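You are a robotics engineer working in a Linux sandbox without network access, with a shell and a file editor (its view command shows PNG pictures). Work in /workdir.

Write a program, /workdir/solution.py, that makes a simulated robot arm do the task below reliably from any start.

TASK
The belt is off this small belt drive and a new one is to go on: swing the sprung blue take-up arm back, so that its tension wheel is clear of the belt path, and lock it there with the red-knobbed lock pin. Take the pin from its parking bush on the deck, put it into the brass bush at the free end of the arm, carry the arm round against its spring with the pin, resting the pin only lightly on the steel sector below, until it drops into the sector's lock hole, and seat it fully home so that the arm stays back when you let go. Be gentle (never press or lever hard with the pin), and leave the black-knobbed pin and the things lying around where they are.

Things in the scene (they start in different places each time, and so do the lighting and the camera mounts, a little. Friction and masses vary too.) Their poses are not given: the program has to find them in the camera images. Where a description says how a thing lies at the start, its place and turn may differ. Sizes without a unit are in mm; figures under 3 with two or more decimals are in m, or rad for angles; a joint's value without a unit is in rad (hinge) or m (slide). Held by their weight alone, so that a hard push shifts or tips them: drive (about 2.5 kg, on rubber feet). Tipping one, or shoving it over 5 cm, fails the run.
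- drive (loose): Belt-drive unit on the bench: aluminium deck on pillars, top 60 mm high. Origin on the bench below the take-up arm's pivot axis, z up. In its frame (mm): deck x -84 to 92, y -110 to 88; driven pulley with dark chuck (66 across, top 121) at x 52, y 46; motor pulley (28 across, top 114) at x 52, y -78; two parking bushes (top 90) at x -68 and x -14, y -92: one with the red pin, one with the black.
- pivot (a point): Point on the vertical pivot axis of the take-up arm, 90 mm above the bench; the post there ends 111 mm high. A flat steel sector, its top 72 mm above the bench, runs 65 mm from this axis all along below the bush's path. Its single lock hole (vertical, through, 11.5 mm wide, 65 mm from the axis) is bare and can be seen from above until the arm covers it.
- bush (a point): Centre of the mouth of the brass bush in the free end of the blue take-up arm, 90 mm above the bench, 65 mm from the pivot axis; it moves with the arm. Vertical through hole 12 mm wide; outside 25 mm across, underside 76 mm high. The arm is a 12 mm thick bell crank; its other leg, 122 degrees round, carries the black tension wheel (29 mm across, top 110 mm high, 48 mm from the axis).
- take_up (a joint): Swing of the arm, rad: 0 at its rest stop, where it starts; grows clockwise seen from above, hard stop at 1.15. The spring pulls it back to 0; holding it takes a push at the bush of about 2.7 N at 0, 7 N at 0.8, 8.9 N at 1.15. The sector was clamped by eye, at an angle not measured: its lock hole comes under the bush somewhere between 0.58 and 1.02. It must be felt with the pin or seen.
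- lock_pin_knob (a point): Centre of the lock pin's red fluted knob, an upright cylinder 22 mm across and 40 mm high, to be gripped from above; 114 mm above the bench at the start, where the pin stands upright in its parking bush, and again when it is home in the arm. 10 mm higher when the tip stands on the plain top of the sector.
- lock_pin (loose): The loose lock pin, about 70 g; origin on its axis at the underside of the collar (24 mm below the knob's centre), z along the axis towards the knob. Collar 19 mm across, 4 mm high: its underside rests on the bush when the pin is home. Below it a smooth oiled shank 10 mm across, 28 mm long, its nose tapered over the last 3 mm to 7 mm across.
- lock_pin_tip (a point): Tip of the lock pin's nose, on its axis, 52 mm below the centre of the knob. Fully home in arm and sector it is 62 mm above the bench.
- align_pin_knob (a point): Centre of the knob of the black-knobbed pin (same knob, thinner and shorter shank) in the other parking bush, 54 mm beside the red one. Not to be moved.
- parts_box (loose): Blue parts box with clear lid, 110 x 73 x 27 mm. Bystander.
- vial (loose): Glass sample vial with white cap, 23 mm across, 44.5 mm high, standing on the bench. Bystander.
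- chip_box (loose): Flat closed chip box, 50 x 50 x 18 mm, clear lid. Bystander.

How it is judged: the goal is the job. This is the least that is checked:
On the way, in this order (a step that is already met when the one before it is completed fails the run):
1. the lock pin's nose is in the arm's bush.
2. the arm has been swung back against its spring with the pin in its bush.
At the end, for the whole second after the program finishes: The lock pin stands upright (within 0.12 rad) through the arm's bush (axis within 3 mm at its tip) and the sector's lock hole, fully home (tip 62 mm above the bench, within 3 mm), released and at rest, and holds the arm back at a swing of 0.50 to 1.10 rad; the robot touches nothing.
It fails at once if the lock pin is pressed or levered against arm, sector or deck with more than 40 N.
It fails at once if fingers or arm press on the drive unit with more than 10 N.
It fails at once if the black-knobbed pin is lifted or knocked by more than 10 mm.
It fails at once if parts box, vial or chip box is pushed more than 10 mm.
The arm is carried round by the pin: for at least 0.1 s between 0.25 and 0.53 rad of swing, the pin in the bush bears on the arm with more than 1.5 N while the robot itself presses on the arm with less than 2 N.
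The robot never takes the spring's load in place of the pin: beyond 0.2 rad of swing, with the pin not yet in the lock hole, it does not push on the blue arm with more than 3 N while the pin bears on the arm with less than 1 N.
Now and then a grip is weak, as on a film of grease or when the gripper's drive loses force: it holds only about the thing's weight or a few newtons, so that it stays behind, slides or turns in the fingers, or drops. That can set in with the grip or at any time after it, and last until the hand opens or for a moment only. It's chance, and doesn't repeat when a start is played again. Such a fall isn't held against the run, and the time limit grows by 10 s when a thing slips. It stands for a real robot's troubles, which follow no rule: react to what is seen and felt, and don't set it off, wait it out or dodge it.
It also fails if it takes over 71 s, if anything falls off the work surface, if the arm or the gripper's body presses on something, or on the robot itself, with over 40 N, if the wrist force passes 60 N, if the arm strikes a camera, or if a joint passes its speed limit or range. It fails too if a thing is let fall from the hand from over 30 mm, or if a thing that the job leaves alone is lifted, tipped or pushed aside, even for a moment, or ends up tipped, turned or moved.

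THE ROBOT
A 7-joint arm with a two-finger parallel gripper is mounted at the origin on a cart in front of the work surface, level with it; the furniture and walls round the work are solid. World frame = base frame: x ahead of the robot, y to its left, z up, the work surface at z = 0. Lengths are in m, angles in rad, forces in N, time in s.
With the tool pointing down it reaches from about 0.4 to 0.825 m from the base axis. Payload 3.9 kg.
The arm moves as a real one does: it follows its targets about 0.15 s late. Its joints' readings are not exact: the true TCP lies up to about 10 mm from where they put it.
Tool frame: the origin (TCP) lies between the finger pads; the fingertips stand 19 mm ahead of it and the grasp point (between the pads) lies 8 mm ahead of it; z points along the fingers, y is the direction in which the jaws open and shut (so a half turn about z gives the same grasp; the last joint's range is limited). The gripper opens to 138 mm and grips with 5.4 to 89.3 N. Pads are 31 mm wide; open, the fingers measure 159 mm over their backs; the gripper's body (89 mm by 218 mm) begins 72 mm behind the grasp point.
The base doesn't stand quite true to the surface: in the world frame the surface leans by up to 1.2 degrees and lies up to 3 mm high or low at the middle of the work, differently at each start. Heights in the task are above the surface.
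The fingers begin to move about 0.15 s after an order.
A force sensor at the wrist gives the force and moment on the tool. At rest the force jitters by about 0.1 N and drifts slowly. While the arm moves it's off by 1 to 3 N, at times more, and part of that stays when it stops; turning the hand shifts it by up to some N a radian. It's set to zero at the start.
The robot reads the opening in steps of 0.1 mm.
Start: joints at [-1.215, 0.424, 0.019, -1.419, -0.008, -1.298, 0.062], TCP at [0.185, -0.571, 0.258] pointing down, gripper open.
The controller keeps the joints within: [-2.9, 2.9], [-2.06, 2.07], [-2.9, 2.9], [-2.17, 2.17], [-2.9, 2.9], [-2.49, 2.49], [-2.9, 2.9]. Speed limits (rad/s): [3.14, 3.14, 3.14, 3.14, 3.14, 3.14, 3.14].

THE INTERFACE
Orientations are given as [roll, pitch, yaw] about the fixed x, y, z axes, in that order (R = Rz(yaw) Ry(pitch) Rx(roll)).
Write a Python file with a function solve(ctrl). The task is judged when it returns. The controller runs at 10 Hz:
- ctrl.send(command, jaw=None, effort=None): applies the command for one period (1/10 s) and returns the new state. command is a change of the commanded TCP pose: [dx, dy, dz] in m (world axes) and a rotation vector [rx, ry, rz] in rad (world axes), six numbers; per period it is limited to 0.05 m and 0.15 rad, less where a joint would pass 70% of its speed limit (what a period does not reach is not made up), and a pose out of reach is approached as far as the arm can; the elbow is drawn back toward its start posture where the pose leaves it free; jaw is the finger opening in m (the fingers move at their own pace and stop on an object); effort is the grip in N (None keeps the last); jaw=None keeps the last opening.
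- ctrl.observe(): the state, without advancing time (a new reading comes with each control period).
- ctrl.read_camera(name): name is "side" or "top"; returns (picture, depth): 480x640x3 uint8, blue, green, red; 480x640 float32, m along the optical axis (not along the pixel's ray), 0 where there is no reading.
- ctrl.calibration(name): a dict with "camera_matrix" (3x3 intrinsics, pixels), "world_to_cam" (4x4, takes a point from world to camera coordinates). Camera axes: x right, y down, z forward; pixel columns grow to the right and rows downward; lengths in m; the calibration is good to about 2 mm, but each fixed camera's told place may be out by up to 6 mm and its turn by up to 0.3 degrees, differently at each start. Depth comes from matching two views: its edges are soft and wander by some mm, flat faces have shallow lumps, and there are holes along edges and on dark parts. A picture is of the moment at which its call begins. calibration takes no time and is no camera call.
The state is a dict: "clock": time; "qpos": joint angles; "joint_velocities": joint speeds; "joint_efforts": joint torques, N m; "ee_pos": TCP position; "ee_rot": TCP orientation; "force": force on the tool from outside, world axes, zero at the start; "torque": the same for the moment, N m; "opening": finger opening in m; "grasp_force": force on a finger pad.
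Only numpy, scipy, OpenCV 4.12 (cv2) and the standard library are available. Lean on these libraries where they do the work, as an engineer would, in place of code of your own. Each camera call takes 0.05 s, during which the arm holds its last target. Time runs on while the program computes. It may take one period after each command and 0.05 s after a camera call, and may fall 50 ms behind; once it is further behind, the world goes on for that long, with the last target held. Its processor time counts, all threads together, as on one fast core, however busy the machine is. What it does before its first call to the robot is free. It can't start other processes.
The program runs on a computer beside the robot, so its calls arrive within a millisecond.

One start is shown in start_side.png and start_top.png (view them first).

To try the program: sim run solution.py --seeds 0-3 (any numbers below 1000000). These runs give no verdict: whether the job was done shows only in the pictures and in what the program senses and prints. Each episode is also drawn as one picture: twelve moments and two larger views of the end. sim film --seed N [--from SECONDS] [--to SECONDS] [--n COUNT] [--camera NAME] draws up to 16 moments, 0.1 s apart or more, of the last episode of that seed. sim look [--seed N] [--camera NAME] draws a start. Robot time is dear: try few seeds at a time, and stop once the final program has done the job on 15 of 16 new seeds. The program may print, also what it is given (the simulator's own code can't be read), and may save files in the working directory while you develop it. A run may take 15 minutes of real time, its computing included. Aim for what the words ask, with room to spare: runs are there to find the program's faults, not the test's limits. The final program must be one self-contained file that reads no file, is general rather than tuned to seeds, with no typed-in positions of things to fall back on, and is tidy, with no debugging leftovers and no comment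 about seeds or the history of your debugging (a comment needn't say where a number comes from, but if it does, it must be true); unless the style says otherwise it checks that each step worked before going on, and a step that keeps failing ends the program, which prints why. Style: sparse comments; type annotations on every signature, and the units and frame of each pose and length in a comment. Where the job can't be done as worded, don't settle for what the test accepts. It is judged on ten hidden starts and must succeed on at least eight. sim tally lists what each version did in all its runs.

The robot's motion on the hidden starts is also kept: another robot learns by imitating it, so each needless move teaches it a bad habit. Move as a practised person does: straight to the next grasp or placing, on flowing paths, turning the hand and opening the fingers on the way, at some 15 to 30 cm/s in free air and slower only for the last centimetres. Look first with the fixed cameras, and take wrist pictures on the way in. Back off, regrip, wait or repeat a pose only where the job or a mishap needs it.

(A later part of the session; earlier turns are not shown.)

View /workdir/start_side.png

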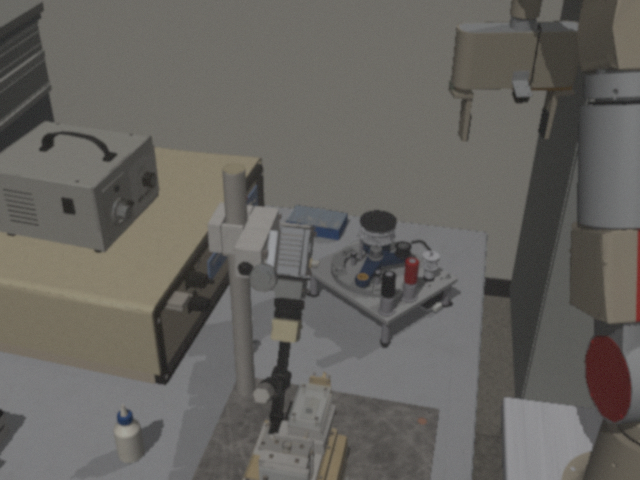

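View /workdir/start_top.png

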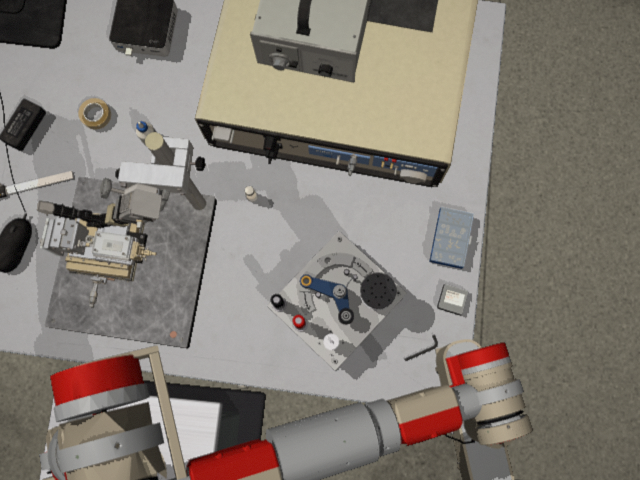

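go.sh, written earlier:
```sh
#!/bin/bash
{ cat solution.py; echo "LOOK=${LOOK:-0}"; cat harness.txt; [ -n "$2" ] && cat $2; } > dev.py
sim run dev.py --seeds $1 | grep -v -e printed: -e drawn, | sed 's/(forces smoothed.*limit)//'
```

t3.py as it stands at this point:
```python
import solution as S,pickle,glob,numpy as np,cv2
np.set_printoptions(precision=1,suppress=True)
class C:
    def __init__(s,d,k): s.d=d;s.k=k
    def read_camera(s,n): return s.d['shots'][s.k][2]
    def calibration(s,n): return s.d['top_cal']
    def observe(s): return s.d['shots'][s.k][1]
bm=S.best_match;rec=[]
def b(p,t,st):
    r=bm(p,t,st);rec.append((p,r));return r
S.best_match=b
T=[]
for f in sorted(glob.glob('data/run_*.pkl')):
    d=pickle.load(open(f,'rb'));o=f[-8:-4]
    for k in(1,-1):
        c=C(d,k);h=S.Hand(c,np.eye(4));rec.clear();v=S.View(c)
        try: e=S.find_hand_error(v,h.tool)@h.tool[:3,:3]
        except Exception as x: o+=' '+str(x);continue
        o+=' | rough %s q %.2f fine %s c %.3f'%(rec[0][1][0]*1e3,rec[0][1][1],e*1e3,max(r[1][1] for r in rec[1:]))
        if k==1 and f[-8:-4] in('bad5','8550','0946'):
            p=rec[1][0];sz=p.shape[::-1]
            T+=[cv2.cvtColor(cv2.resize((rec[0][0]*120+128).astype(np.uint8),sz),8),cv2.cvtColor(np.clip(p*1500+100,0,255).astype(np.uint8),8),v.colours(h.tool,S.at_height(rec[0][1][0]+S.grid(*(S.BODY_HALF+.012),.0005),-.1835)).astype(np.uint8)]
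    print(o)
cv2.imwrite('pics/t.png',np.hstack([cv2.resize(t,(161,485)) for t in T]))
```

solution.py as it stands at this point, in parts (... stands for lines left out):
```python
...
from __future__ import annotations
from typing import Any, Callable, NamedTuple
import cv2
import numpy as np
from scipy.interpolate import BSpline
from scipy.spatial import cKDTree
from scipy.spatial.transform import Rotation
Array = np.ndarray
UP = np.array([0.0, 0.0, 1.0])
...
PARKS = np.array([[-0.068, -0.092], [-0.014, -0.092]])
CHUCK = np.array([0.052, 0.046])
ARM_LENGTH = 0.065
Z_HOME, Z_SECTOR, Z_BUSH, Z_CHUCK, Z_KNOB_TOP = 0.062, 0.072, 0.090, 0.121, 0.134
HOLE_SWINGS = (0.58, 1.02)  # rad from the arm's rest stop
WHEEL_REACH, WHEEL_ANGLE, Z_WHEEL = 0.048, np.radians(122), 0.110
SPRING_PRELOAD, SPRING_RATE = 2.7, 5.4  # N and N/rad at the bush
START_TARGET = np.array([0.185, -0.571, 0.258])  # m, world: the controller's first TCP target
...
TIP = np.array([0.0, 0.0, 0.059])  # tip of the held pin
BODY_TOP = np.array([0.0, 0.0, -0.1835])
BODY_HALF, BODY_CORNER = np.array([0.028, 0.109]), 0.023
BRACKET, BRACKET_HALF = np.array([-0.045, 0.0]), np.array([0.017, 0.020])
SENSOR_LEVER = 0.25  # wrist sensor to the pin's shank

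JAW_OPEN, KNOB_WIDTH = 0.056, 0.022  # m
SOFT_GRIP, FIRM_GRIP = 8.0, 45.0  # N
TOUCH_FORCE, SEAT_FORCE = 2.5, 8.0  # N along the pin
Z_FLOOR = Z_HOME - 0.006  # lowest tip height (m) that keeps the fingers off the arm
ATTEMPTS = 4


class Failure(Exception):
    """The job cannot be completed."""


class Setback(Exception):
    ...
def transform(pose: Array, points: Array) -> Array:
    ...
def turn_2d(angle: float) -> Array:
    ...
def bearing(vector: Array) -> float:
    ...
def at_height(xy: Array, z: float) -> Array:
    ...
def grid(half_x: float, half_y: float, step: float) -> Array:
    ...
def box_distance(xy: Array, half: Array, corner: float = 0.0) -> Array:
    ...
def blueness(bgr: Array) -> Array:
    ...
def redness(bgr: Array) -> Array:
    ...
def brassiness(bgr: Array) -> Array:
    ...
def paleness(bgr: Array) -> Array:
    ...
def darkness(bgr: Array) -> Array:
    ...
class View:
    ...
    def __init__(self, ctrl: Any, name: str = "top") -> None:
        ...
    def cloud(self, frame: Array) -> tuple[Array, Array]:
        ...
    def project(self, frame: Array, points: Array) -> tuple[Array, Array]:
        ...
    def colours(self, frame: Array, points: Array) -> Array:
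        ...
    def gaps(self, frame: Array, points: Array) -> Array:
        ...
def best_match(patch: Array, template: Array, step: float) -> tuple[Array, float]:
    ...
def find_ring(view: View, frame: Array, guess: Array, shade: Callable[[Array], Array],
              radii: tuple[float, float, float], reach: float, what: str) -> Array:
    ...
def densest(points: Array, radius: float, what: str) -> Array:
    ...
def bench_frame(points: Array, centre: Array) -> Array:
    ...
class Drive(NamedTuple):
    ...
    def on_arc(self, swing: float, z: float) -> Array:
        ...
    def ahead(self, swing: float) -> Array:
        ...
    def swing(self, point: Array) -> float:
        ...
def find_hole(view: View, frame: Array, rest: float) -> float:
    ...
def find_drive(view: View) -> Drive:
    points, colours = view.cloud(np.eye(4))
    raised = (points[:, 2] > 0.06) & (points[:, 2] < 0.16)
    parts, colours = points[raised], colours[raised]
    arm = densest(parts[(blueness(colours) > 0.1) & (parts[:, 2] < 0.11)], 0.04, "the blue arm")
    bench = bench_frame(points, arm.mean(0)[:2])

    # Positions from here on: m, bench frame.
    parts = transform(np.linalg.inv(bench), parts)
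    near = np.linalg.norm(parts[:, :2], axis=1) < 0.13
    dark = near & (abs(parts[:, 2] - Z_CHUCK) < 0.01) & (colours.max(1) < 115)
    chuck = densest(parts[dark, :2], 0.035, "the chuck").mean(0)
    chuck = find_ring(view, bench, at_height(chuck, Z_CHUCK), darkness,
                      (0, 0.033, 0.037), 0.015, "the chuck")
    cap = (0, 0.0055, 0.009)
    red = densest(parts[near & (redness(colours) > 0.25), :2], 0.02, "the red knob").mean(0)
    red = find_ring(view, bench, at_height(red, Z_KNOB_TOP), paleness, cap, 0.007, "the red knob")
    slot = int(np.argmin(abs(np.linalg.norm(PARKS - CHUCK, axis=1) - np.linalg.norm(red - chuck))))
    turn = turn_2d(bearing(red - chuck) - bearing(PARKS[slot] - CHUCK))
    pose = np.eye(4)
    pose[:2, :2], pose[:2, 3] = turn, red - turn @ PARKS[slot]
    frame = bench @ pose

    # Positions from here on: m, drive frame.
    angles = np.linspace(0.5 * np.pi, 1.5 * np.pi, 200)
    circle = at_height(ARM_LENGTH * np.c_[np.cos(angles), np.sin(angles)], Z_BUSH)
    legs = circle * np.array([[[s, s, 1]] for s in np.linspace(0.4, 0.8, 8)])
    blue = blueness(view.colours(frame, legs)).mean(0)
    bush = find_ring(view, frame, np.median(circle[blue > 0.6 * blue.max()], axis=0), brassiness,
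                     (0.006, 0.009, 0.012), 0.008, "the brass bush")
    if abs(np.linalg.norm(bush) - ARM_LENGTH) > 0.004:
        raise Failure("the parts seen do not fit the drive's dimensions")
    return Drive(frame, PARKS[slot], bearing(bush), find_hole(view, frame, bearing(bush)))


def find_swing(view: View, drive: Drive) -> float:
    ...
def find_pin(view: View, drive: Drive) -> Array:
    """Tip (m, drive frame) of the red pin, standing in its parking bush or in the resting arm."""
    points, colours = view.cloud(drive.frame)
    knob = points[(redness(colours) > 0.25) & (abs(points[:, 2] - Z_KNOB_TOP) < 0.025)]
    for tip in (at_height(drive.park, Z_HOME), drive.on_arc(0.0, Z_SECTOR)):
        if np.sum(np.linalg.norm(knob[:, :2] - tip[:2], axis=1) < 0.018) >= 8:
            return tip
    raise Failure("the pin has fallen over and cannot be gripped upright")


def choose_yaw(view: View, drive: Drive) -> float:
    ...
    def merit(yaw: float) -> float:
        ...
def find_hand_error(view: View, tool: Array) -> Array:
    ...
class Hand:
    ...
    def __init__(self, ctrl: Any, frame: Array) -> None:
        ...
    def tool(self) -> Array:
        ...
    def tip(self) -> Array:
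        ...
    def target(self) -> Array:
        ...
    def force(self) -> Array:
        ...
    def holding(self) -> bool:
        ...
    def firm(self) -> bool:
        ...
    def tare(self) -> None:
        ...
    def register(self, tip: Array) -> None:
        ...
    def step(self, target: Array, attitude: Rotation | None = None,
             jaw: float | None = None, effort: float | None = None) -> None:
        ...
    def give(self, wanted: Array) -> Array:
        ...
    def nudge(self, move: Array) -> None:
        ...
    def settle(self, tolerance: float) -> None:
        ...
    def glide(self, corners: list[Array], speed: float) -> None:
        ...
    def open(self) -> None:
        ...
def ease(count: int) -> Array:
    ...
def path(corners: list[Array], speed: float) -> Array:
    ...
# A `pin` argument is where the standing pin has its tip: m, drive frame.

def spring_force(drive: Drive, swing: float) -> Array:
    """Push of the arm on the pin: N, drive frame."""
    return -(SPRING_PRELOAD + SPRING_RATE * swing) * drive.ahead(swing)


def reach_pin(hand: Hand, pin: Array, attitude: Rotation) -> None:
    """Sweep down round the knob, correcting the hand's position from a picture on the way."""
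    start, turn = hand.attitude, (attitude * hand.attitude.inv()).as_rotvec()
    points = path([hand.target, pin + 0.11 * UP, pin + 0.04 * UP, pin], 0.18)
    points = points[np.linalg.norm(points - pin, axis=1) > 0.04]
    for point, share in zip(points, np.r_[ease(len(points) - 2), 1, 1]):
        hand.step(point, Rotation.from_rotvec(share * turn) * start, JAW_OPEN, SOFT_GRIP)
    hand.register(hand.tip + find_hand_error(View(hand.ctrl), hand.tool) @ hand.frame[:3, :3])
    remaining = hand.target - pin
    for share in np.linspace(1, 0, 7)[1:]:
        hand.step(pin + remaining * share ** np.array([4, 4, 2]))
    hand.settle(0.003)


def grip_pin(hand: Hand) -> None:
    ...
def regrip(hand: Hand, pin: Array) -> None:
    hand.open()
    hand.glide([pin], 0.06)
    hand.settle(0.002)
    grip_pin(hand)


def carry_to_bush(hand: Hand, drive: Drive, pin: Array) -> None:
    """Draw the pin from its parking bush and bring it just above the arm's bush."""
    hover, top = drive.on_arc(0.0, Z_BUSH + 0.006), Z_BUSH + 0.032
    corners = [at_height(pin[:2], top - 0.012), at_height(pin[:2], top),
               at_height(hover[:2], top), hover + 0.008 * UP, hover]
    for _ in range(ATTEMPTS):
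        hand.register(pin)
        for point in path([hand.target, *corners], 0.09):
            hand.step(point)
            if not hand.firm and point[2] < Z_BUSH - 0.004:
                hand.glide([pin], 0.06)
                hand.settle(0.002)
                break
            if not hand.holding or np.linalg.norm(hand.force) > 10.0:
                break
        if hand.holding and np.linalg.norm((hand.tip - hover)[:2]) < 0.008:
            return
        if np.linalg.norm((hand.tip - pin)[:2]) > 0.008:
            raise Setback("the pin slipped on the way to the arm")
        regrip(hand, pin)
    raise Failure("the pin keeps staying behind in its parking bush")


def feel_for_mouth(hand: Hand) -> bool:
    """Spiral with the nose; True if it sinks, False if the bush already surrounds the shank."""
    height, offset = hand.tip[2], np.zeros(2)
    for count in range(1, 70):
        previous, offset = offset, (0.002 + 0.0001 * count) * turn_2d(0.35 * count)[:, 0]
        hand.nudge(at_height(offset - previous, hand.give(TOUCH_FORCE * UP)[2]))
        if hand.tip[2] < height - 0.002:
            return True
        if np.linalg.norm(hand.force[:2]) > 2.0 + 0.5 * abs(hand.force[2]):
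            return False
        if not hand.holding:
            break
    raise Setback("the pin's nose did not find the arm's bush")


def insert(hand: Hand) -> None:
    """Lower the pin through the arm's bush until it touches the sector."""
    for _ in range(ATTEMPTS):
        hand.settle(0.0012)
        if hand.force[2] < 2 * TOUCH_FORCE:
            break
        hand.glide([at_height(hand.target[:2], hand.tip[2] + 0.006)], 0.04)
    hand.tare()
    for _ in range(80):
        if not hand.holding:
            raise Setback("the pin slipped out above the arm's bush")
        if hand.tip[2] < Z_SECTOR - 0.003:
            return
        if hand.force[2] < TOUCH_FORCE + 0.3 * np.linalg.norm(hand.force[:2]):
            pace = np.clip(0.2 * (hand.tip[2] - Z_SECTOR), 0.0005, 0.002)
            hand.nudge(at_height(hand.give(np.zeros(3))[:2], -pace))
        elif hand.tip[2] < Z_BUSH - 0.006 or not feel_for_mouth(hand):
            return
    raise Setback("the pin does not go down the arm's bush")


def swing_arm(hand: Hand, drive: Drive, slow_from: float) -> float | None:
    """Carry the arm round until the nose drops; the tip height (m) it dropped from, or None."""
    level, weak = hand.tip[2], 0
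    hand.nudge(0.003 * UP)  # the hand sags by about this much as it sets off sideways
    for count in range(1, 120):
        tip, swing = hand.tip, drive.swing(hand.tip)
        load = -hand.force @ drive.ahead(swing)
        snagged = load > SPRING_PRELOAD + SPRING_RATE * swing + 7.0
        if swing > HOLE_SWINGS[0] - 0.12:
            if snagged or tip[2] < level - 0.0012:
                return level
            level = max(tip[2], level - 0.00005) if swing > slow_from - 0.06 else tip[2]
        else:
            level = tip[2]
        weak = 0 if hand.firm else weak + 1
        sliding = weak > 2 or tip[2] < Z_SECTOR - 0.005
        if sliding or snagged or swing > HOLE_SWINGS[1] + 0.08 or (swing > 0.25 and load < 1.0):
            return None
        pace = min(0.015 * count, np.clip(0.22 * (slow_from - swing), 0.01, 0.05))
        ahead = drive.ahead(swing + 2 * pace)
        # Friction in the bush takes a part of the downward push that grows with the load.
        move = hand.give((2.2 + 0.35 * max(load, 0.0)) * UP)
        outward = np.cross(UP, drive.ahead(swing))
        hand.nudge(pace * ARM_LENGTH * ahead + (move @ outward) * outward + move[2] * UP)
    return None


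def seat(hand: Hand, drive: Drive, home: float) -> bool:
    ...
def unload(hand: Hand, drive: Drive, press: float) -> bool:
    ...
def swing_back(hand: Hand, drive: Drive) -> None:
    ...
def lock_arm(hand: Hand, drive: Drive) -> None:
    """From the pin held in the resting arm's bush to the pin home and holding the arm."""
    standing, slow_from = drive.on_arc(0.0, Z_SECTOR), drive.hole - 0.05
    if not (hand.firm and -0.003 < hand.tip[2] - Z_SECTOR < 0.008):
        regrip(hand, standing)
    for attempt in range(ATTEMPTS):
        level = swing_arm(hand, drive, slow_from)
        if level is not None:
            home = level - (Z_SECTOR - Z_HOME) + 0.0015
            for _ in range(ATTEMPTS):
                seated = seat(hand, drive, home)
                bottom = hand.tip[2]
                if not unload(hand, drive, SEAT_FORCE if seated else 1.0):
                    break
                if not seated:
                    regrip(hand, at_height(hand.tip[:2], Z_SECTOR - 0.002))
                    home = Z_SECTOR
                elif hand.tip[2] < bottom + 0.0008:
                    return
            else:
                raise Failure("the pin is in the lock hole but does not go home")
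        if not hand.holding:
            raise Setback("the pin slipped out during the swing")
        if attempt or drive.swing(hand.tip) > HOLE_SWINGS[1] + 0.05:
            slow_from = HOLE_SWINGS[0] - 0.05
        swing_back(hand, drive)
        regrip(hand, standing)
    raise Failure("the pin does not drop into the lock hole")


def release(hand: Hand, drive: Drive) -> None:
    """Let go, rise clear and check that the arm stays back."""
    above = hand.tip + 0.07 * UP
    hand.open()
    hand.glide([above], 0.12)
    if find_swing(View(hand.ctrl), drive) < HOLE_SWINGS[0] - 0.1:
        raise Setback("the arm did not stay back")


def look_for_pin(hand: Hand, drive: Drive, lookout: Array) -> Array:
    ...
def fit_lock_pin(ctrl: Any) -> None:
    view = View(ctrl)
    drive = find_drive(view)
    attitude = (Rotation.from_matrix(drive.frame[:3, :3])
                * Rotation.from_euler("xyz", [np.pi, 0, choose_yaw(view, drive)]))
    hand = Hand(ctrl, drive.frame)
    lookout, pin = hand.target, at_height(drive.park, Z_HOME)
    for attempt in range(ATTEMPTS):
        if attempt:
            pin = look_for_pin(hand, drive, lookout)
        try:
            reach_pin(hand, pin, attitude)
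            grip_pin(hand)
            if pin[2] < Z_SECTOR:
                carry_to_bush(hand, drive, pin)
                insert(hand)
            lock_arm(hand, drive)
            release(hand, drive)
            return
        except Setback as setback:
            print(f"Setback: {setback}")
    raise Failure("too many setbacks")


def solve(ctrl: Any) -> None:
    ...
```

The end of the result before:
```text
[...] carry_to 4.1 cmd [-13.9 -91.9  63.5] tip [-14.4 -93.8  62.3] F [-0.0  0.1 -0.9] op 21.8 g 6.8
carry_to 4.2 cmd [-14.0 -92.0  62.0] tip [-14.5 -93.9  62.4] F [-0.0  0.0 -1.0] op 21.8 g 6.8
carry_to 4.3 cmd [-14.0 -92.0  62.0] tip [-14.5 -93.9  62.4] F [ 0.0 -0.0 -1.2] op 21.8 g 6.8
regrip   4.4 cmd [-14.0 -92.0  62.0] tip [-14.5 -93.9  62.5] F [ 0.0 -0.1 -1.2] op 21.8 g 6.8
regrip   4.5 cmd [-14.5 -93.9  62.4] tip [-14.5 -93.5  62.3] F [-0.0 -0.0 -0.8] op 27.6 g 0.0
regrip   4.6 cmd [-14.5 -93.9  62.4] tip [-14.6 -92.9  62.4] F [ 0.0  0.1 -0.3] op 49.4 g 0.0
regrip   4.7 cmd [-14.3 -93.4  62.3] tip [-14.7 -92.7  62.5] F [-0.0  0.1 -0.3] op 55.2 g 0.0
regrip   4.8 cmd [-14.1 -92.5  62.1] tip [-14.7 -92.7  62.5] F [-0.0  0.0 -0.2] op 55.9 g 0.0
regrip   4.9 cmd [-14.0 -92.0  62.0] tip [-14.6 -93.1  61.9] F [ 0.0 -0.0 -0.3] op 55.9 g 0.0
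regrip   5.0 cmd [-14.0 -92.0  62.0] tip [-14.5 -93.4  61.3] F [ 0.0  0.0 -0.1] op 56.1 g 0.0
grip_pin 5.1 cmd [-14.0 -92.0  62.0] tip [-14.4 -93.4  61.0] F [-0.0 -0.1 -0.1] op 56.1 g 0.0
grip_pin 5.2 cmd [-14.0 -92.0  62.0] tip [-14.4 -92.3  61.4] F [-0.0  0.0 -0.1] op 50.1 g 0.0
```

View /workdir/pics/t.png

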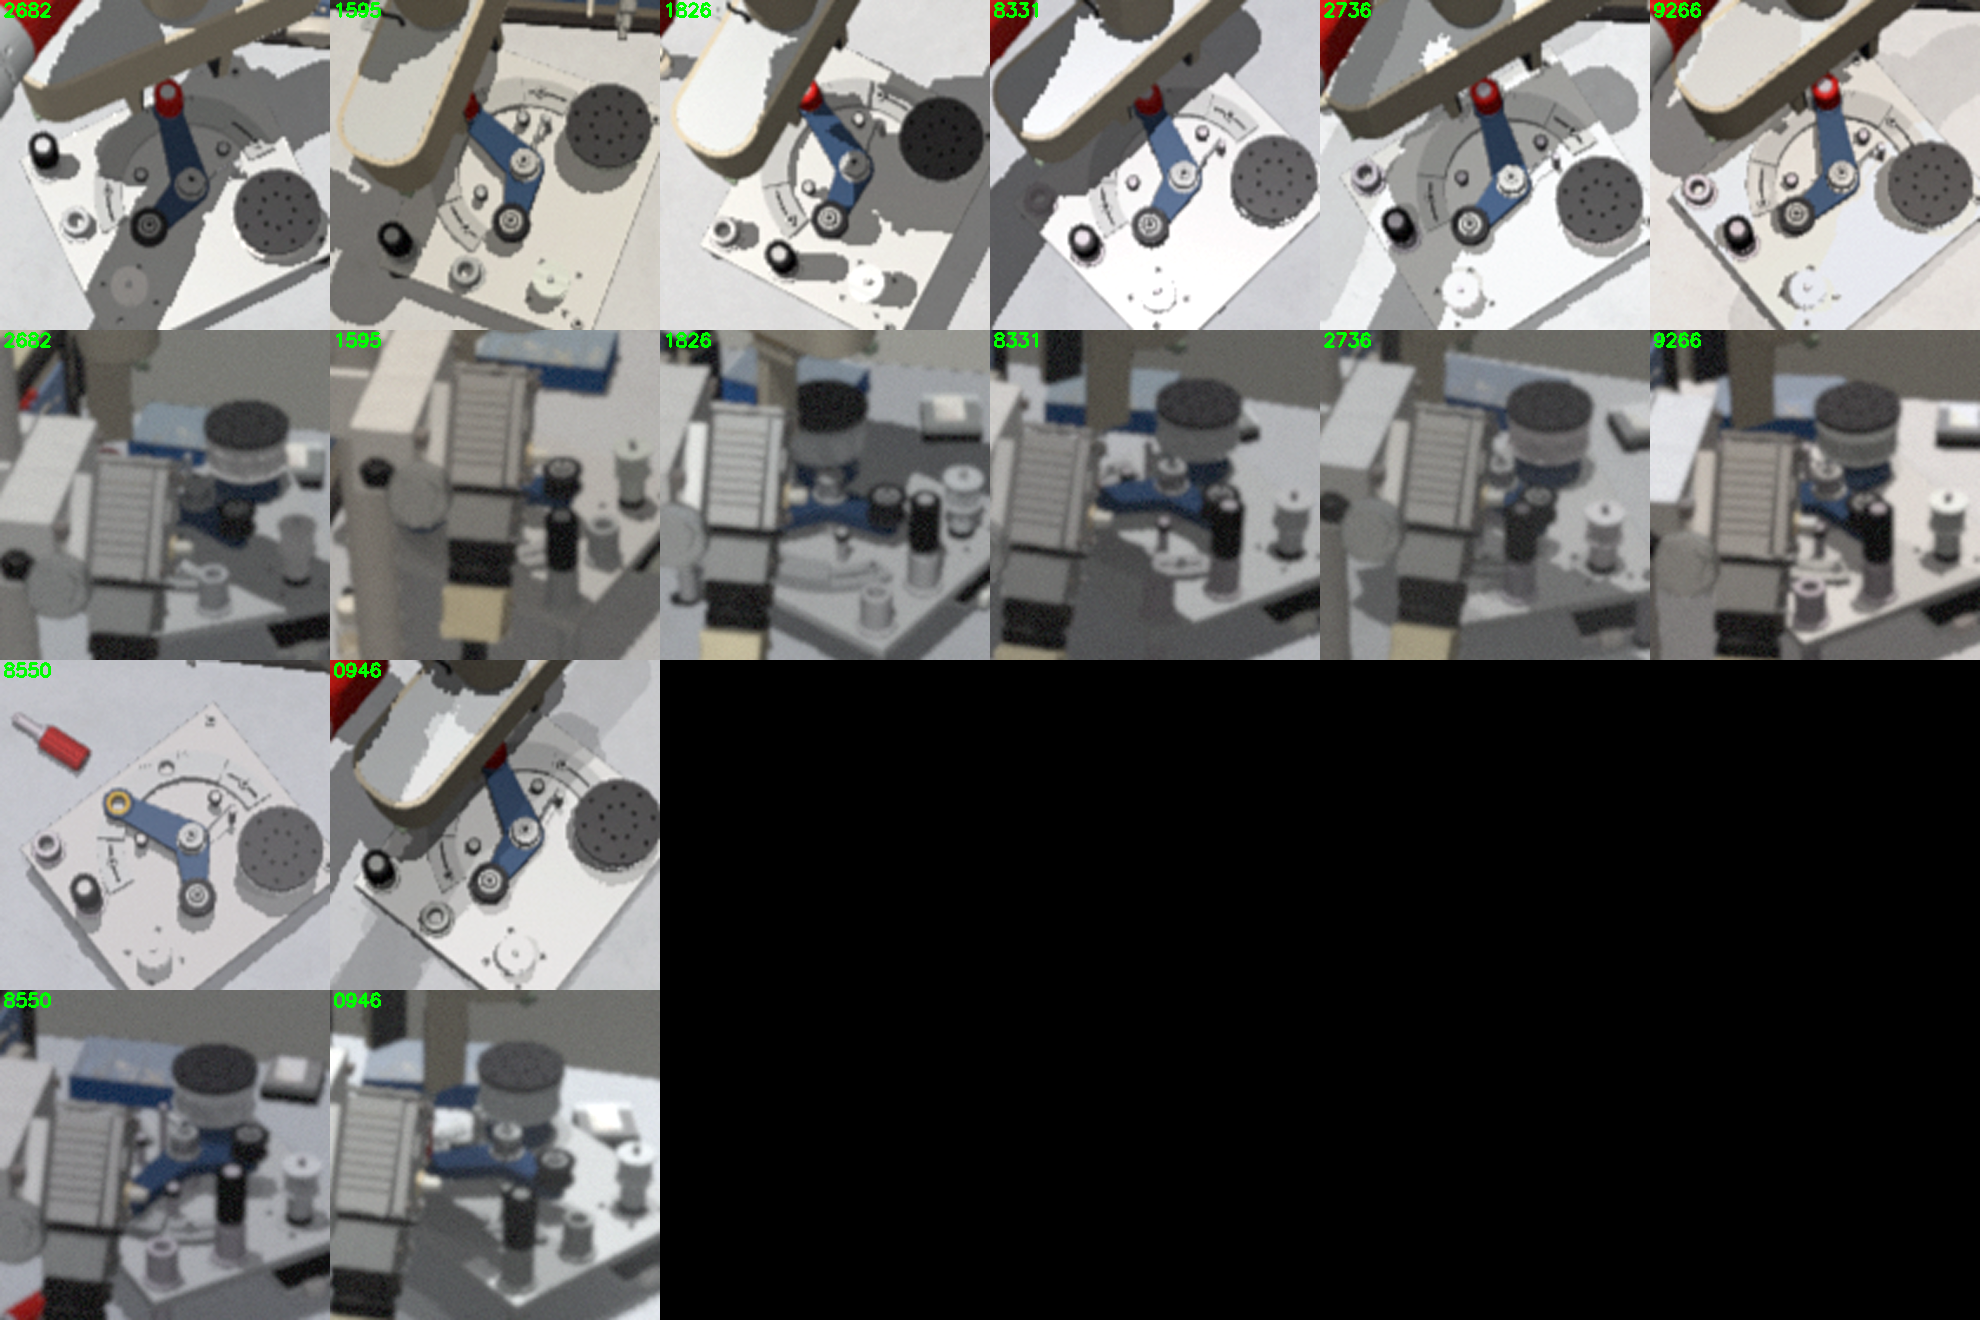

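```bash
cd /workdir; python3 - <<'E'
s=open('solution.py').read()
def R(a,b):
    global s
    assert s.count(a)==1,a
    s=s.replace(a,b)
def F(name,nxt,new):
    global s
    s=s[:s.index('def '+name+'(')]+new+('\n\n' if new else '')+s[s.index('def '+nxt+'('):]
R("ATTEMPTS = 4","ATTEMPTS = 6")
F('carry_to_bush','feel_for_mouth','')
F('insert','swing_arm','''def insert(hand: Hand, bottom: float) -> None:
    """Lower the pin into the bush below until it touches down, at about tip height `bottom` (m)."""
    for _ in range(ATTEMPTS):
        hand.settle(0.0012)
        if hand.force[2] < 2 * TOUCH_FORCE:
            break
        hand.glide([at_height(hand.target[:2], hand.tip[2] + 0.006)], 0.04)
    hand.tare()
    entered = False
    for _ in range(80):
        if not hand.holding or hand.tip[2] < bottom - 0.003:
            return
        move, sideways = hand.give(TOUCH_FORCE * UP), np.linalg.norm(hand.force[:2])
        if hand.force[2] < TOUCH_FORCE + 0.3 * sideways:
            move[2] = -np.clip(0.2 * (hand.tip[2] - bottom), 0.0005, 0.002)
        elif sideways < 2.5:
            if entered or hand.tip[2] < Z_BUSH - 0.006 or not feel_for_mouth(hand):
                return
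            entered = True
            continue
        hand.nudge(move)
    raise Setback("the pin does not go down the bush")


def carry_to_bush(hand: Hand, drive: Drive, pin: Array) -> None:
    """Draw the pin from its parking bush and put it into the arm's bush."""
    hover, top = drive.on_arc(0.0, Z_BUSH + 0.006), Z_BUSH + 0.032
    corners = [at_height(pin[:2], top - 0.012), at_height(pin[:2], top),
               at_height(hover[:2], top), hover + 0.008 * UP, hover]
    for _ in range(ATTEMPTS):
        hand.register(at_height(pin[:2], hand.tip[2]))
        for point in path([hand.target, *corners], 0.09):
            hand.step(point)
            if not hand.holding or np.linalg.norm(hand.force) > 10.0:
                break
            if not hand.firm and np.linalg.norm((point - pin)[:2]) < 0.004:
                hand.step(at_height(pin[:2], hand.tip[2]))
                if hand.tip[2] > Z_HOME + 0.006:
                    insert(hand, Z_HOME)
                break
        if hand.holding and np.linalg.norm((hand.target - hover)[:2]) < 0.002:
            insert(hand, Z_SECTOR)
            if hand.holding:
                return
        if np.linalg.norm((hand.tip - pin)[:2]) > 0.008:
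            raise Setback("the pin slipped on the way to the arm")
        regrip(hand, pin)
    raise Failure("the pin keeps staying behind in its parking bush")
''')
R("hand.register(at_height(pin[:2], hand.tip[2]))","hand.register(at_height(pin[:2], hand.tip[2]))")
R("hand.tip[2] < bottom - 0.003","hand.tip[2] < bottom - 0.004")
R("-0.003 < hand.tip[2] - Z_SECTOR","-0.004 < hand.tip[2] - Z_SECTOR")
R("tip[2] < Z_SECTOR - 0.005","tip[2] < Z_SECTOR - 0.006")
R("did not find the arm's bush","did not find the bush")
R("def reach_pin(hand: Hand, pin","def reach_pin(hand: Hand, drive: Drive, pin")
R("reach_pin(hand, pin,","reach_pin(hand, drive, pin,")
R('''    hand.register(hand.tip + find_hand_error(View(hand.ctrl), hand.tool) @ hand.frame[:3, :3])
''','''    seen_tip = transform(hand.tool, TIP) + find_hand_error(View(hand.ctrl), hand.tool)  # m, world
    hand.register(transform(np.linalg.inv(drive.frame), seen_tip))
''')
R("SEAT_FORCE if seated else 1.0","0.75 * SEAT_FORCE if seated else 1.0")
R("drive) < HOLE_SWINGS[0] - 0.1:","drive) < 0.6 * HOLE_SWINGS[0]:")
R('''    arm = densest(parts[(blueness(colours) > 0.1) & (parts[:, 2] < 0.11)], 0.04, "the blue arm")
''','''    blue = parts[(blueness(colours) > 0.07) & (parts[:, 2] < 0.11)]
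    # Blue instrument panels are told from the arm by the taller housing right beside them.
    housings = cKDTree(points[(points[:, 2] > 0.145) & (points[:, 2] < 0.2), :2][::3])
    arm = densest(blue[housings.query(blue[:, :2], [3])[0][:, 0] > 0.04], 0.04, "the blue arm")
''')
open('solution.py','w').write(s)
E
cat > t4.py <<'E'
import solution as S,pickle,glob,numpy as np,time
class C:
    def __init__(s,d,k,g): s.d=d;s.k=k;s.g=g
    def read_camera(s,n): i,d=s.d['shots'][s.k][2];return np.clip(i*np.array(s.g),0,255).astype(np.uint8),d
    def calibration(s,n): return s.d['top_cal']
dn=S.densest;rec=[]
def f(p,r,w): o=dn(p,r,w);rec.append('%d/%d'%(len(o),len(p)));return o
S.densest=f
for fn in sorted(glob.glob('data/run_*.pkl')):
    d=pickle.load(open(fn,'rb'));o=fn[-8:-4]
    for g in([1,1,1],[.55,.55,.55],[1.35,1.35,1.35],[.88,1,1.1],[1.12,1,.9]):
        rec.clear();v=S.View(C(d,0,g))
        try: r=S.find_drive(v);o+=' | %.1f %.2f %.2f'%(np.degrees(r.rest)%360,r.hole,S.find_swing(v,r))
        except Exception as e: o+=' | '+str(e)
        if g==[1,1,1]: o+=str(rec)
    print(o)
E
python3 t4.py
```

```text
0851 | 205.4 0.94 0.06['111/130', '177/185', '18/18'] | 205.5 0.94 0.06 | 205.4 0.94 0.06 | 205.5 0.94 0.06 | 205.4 0.94 0.06
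0946 | 205.6 1.00 0.06['120/147', '195/204', '20/20'] | 205.6 1.00 0.06 | 205.6 1.00 0.06 | 205.6 1.00 0.06 | 205.3 0.99 0.05
1569 | 205.1 0.64 0.02['110/133', '209/223', '12/12'] | 205.1 0.64 0.02 | 205.1 0.64 0.02 | cannot find the chuck | 204.9 0.64 0.02
1595 | 205.6 0.90 0.04['112/132', '184/201', '23/23'] | 205.6 0.90 0.04 | 205.6 0.90 0.04 | 205.6 0.90 0.04 | 205.8 0.90 0.05
1826 | 204.9 0.94 -0.00['109/131', '170/184', '18/18'] | 204.9 0.94 -0.00 | 204.9 0.94 -0.00 | 205.0 0.94 -0.00 | 204.9 0.94 -0.00
2682 | 205.3 0.67 -0.02['109/132', '192/210', '23/23'] | 205.3 0.67 -0.02 | 205.3 0.67 -0.02 | 205.3 0.67 -0.01 | 205.3 0.67 -0.02
2736 | 205.3 0.73 -0.01['108/127', '208/224', '21/21'] | 205.1 0.74 -0.01 | 205.3 0.73 -0.01 | 205.3 0.73 -0.01 | 205.1 0.73 -0.01
3230 | 205.2 0.94 -0.02['113/133', '208/218', '18/18'] | 205.2 0.95 -0.02 | 205.2 0.95 -0.02 | 205.2 0.95 -0.02 | 205.2 0.95 -0.02
4645 | 205.3 0.99 0.01['102/121', '206/219', '14/14'] | 205.2 0.99 0.01 | 205.3 0.99 0.01 | cannot find the chuck | 205.3 0.99 0.01
5804 | 205.0 0.93 -0.00['110/128', '195/207', '12/12'] | 205.0 0.93 0.01 | 205.0 0.93 -0.00 | 205.0 0.93 -0.00 | 205.0 0.93 -0.00
6636 | 205.4 0.78 0.02['101/128', '187/200', '23/23'] | 205.4 0.78 0.02 | 205.4 0.78 0.02 | 205.4 0.78 0.02 | 205.4 0.78 0.02
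8331 | 205.4 0.83 0.02['107/128', '168/184', '23/23'] | 205.4 0.83 0.02 | 205.4 0.83 0.02 | 205.1 0.83 0.01 | 205.4 0.83 0.02
8550 | 205.4 0.80 -0.00['105/126', '189/202', '9/9'] | 205.4 0.80 -0.00 | 205.4 0.80 -0.00 | cannot find the chuck | 205.4 0.80 -0.00
9266 | 205.5 1.00 0.04['105/127', '177/195', '19/19'] | 205.4 1.00 0.03 | 205.5 1.00 0.04 | 205.5 1.00 0.04 | 205.4 1.00 0.04
bad5 | 205.5 1.00 0.04['105/127', '177/195', '19/19'] | 205.4 1.00 0.03 | 205.5 1.00 0.04 | 205.5 1.00 0.04 | 205.4 1.00 0.04
```

```bash
cd /workdir; python3 - <<'E'
s=open('solution.py').read()
def R(a,b):
    global s
    assert s.count(a)==1,a
    s=s.replace(a,b)
R('''    raised = (points[:, 2] > 0.06)''','''    tint = np.median(blueness(colours[abs(points[:, 2]) < 0.02]))
    raised = (points[:, 2] > 0.06)''')
R("blueness(colours) > 0.07)","blueness(colours) > tint + 0.07)")
R('''    cap = (0, 0.0055, 0.009)
    red = densest(parts[near & (redness(colours) > 0.25), :2], 0.02, "the red knob").mean(0)
    red = find_ring(view, bench, at_height(red, Z_KNOB_TOP), paleness, cap, 0.007, "the red knob")
    slot = int(np.argmin(abs(np.linalg.norm(PARKS - CHUCK, axis=1) - np.linalg.norm(red - chuck))))
''','''    spans = np.linalg.norm(PARKS - CHUCK, axis=1)
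    area = grid(0.13, 0.13, 0.003)
    red = area[redness(view.colours(bench, at_height(area, Z_KNOB_TOP))) > 0.2]
    red = red[abs(np.linalg.norm(red - chuck, axis=1)[:, None] - spans).min(1) < 0.018]
    red = densest(red, 0.02, "the red knob").mean(0)
    red = find_ring(view, bench, at_height(red, Z_KNOB_TOP), paleness,
                    (0, 0.0055, 0.009), 0.008, "the red knob's cap")
    slot = int(np.argmin(abs(spans - np.linalg.norm(red - chuck))))
''')
R('''    points, colours = view.cloud(drive.frame)
    knob = points[(redness(colours) > 0.25) & (abs(points[:, 2] - Z_KNOB_TOP) < 0.025)]
''','')
R('''        if np.sum(np.linalg.norm(knob[:, :2] - tip[:2], axis=1) < 0.018) >= 8:
''','''        top = tip + at_height(grid(0.012, 0.012, 0.002), Z_KNOB_TOP - Z_HOME)
        red = redness(view.colours(drive.frame, top)) > 0.2
        if red.mean() > 0.25 and np.any(abs(view.gaps(drive.frame, top)) < 0.02):
''')
R('''                carry_to_bush(hand, drive, pin)
                insert(hand)
''','''                carry_to_bush(hand, drive, pin)
''')
open('solution.py','w').write(s)
E
sed -i "s/o+=str(rec)/o+=str(rec)+str(S.find_pin(v,r)[0])/" t4.py; python3 t4.py
cat > faults2.txt <<'E'
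_M={'2682':'weak_lift','1826':'aim','8331':'setback_bush','2736':'yaw'}
_X={'on':0,'done':0}
_s2=solve
def solve(ctrl):
    _X['m']=_M['%04d'%(abs(ctrl.calibration('top')['world_to_cam'][0,3])*1e7%1e4)];print('FAULT',_X['m']);_s2(ctrl)
_i=Hand.__init__
def _init(s,*a): _i(s,*a);_X['h']=s
Hand.__init__=_init
def FAULT(jaw,eff):
    if not _X['done'] and _X['m']=='weak_lift' and _ph[-1]=='carry_to_bush' and _X['h'].tip[2]>.072: _X['on']=_X['done']=1
    if _X['on']:
        if jaw: _X['on']=0
        return jaw,5.4
    return jaw,eff
_cb=carry_to_bush
def carry_to_bush(h,d,p):
    if _X['m']=='aim': d=d._replace(rest=d.rest+.075)
    _cb(h,d,p)
    if _X['m']=='setback_bush': raise Setback('injected')
_cy=choose_yaw
def choose_yaw(v,d): return .7 if _X['m']=='yaw' else _cy(v,d)
E
for s in 0 2-4; do ./go.sh $s faults2.txt | grep -v -e reach_pin -e release -e choose_yaw.0.0 -e grip_pin; done
```

```text
0851 | 205.4 0.94 0.06['111/130', '177/185', '38/38']-0.068 | 205.5 0.94 0.06 | 205.4 0.94 0.06 | 205.6 0.94 0.06 | 205.6 0.94 0.06
0946 | 205.3 0.99 0.05['119/145', '195/204', '31/31']-0.014 | 205.6 1.00 0.06 | 205.3 0.99 0.05 | 205.6 0.99 0.06 | 205.5 0.99 0.06
1569 | 205.1 0.64 0.02['110/131', '209/223', '24/24']-0.068 | 205.1 0.64 0.02 | 205.1 0.64 0.02 | 205.1 0.64 0.02 | 205.1 0.65 0.02
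1595 | 205.6 0.90 0.04['117/143', '184/201', '37/37']-0.014 | 205.4 0.90 0.04 | 205.4 0.90 0.04 | 205.6 0.90 0.04 | 205.6 0.90 0.04
1826 | 205.1 0.94 -0.00['109/131', '170/184', '38/38']-0.068 | 204.9 0.94 -0.00 | 205.1 0.94 -0.00 | 205.0 0.94 -0.00 | 204.9 0.94 -0.00
2682 | 205.3 0.67 -0.01['109/132', '192/210', '39/46']-0.014 | 205.3 0.67 -0.01 | 205.3 0.67 -0.02 | 205.3 0.67 -0.01 | 205.1 0.67 -0.02
2736 | 205.3 0.74 -0.01['108/127', '208/224', '41/41']-0.068 | 205.3 0.74 -0.01 | 205.3 0.74 -0.01 | 205.3 0.74 -0.01 | 205.3 0.73 -0.01
3230 | 205.2 0.95 -0.02['111/129', '208/218', '41/41']-0.068 | 205.2 0.95 -0.02 | 205.0 0.94 -0.03 | 205.0 0.94 -0.03 | 205.2 0.95 -0.02
4645 | 205.3 0.99 0.01['103/123', '206/219', '28/28']-0.014 | 205.1 0.99 0.01 | 205.1 0.99 0.01 | 205.3 0.99 0.01 | 205.3 0.99 0.01
5804 | 205.0 0.93 -0.00['116/136', '195/207', '41/41']-0.068 | 205.0 0.93 0.01 | 205.0 0.93 -0.00 | 205.0 0.93 -0.00 | 205.1 0.93 -0.00
6636 | 205.2 0.78 0.02['99/125', '187/200', '36/36']-0.068 | 205.5 0.78 0.02 | 205.4 0.78 0.03 | 205.4 0.78 0.03 | 205.4 0.78 0.02
8331 | 205.4 0.83 0.02['104/125', '168/184', '36/36']-0.068 | 205.4 0.83 0.02 | 205.4 0.83 0.02 | 205.2 0.83 0.01 | 205.4 0.83 0.02
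8550 | 205.2 0.80 -0.00['100/121', '189/202', '23/23']-0.068 | 205.4 0.80 -0.00 | 205.4 0.80 -0.00 | 205.4 0.80 -0.00 | 205.4 0.80 -0.00
9266 | 205.4 1.00 0.04['107/131', '177/195', '41/41']-0.068 | 205.5 1.01 0.03 | 205.5 1.01 0.03 | 205.5 1.00 0.03 | 205.4 1.00 0.03
bad5 | 205.4 1.00 0.04['107/131', '177/195', '41/41']-0.068 | 205.5 1.01 0.03 | 205.5 1.01 0.03 | 205.5 1.00 0.03 | 205.4 1.00 0.03
seed 0: ran (12.42 s, 0.07 s of it while the program computed)
  peaks : {'wrist_N': 8.13, 'joint_speed': 0.48}
    FAULT weak_lift
    drive [ 484.5 -382.0    3.9] yaw -154 park -14 rest 205.3 hole 0.673 cpu 0.068
     handerr [1.6 5.0 1.6] cpu 0.044
     feel_for_mouth t 6.4 tip [-14.8 -89.6  85.3] sw -0.966 r 90.8 Fxy 0.6 Fz 8.6..8.6 op 21.8 True
     insert         t 6.4 tip [-14.8 -89.6  85.3] sw -0.966 r 90.8 Fxy 1.9 Fz -2.2..9.6 op 21.8 
     regrip         t 8.1 tip [-14.5 -92.3  61.5] sw -0.974 r 93.5 Fxy 0.6 Fz 0.1..7.6 op 0.4 Setback('the fingers missed the knob')
     carry_to_bush  t 8.1 tip [-14.5 -92.3  61.5] sw -0.974 r 93.5 Fxy 2.6 Fz -3.2..9.6 op 0.4 Setback('the fingers missed the knob')
    Setback: the fingers missed the knob
      find_pin Failure('the pin has fallen over and cannot be gripped upright') cpu 0.000
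     look_for_pin   t 11.0 tip [347.5  36.3 197.4] sw -2.805 r 349.4 Fxy 0.9 Fz -2.2..1.7 op 56.1 Failure('the pin has fallen over and cannot be gripped upright')
    Stopped: the pin has fallen over and cannot be gripped upright
    log 2682
1 run
seed 2: ran (19.62 s, 0.07 s of it while the program computed)
  peaks : {'wrist_N': 16.05, 'joint_speed': 0.35}
    FAULT aim
    drive [ 452.9 -315.8    1.5] yaw -119 park -68 rest 205.1 hole 0.942 cpu 0.071
     handerr [2.1 3.9 0.8] cpu 0.044
     feel_for_mouth t 9.0 tip [-61.3 -28.9  85.9] sw -0.003 r 67.8 Fxy 2.6 Fz -0.5..11.1 op 21.2 True
     insert         t 11.5 tip [-60.7 -24.0  70.7] sw 0.062 r 65.3 Fxy 6.3 Fz -1.4..12.7 op 21.2 
     carry_to_bush  t 11.5 tip [-60.7 -24.0  70.7] sw 0.062 r 65.3 Fxy 6.3 Fz -2.2..12.7 op 21.2 
     swing_arm      t 14.9 tip [-57.8  32.4  68.8] sw 0.949 r 66.2 Fxy 10.4 Fz -0.9..6.0 op 21.3 0.07018658652451865
     seat           t 16.5 tip [-57.2  33.2  60.6] sw 0.964 r 66.1 Fxy 11.3 Fz 2.7..9.4 op 21.3 True
     unload         t 17.3 tip [-58.6  31.3  60.6] sw 0.929 r 66.4 Fxy 9.4 Fz 5.5..14.0 op 21.2 True
      find_swing 0.8899999999999996 cpu 0.000
    The take-up arm is locked back.
    log 1826
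seed 3: ran (22.11 s, 0.06 s of it while the program computed)
  peaks : {'wrist_N': 16.79, 'joint_speed': 0.42}
    FAULT setback_bush
    drive [ 438.0 -369.9   -0.2] yaw -137 park -68 rest 205.4 hole 0.831 cpu 0.069
     handerr [8.1 4.9 1.7] cpu 0.050
     insert         t 7.6 tip [-59.3 -28.1  70.5] sw 0.001 r 65.6 Fxy 1.2 Fz -1.6..5.0 op 21.4 
     carry_to_bush  t 7.6 tip [-59.3 -28.1  70.5] sw 0.001 r 65.6 Fxy 1.6 Fz -1.9..5.0 op 21.4 
    Setback: injected
      find_pin [-0.1 -0.0  0.1] cpu 0.001
     look_for_pin   t 10.4 tip [315.3 -24.0 204.7] sw -2.622 r 316.2 Fxy 1.6 Fz -2.0..7.4 op 56.1 [-0.1 -0.0  0.1]
     handerr [8.5 4.9 2.4] cpu 0.047
     swing_arm      t 14.1 tip [-58.3 -30.3  71.3] sw -0.036 r 65.7 Fxy 0.5 Fz -0.4..-0.1 op 21.6 
     swing_back     t 14.1 tip [-58.3 -30.3  71.3] sw -0.036 r 65.7 Fxy 0.0 Fz 0.0..0.0 op 21.6 
     regrip         t 15.3 tip [-58.8 -28.8  71.4] sw -0.012 r 65.5 Fxy 0.6 Fz -0.7..0.6 op 21.2 
     swing_arm      t 17.7 tip [-61.5  21.8  69.3] sw 0.785 r 65.3 Fxy 8.7 Fz -1.6..5.4 op 21.2 0.0706550441770143
     seat           t 19.1 tip [-61.2  22.7  60.7] sw 0.798 r 65.3 Fxy 10.3 Fz 1.9..9.9 op 21.2 True
     unload         t 19.8 tip [-62.1  20.8  60.8] sw 0.766 r 65.5 Fxy 9.0 Fz 5.9..15.3 op 21.2 True
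      find_swing 0.7299999999999996 cpu 0.000
    The take-up arm is locked back.
    log 8331
seed 4: ran (15.31 s, 0.06 s of it while the program computed)
  peaks : {'wrist_N': 15.62, 'joint_speed': 0.3}
    FAULT yaw
    drive [ 469.8 -331.0   -3.1] yaw -152 park -68 rest 205.3 hole 0.738 cpu 0.065
     handerr [ 6.8  1.3 -6.3] cpu 0.048
     insert         t 7.7 tip [-59.2 -27.9  71.2] sw 0.001 r 65.5 Fxy 0.3 Fz -1.4..2.6 op 21.2 
     carry_to_bush  t 7.7 tip [-59.2 -27.9  71.2] sw 0.001 r 65.5 Fxy 3.0 Fz -3.1..2.6 op 21.2 
     swing_arm      t 10.8 tip [-63.5  21.0  69.3] sw 0.761 r 66.8 Fxy 7.8 Fz -0.2..4.9 op 21.2 0.07064525667274019
     seat           t 12.2 tip [-63.4  22.0  61.0] sw 0.776 r 67.1 Fxy 9.5 Fz 2.4..9.0 op 21.2 True
     unload         t 13.0 tip [-64.3  19.7  61.0] sw 0.739 r 67.2 Fxy 8.5 Fz 6.5..14.1 op 21.2 True
      find_swing 0.6799999999999996 cpu 0.001
    The take-up arm is locked back.
    log 2736
3 run
```

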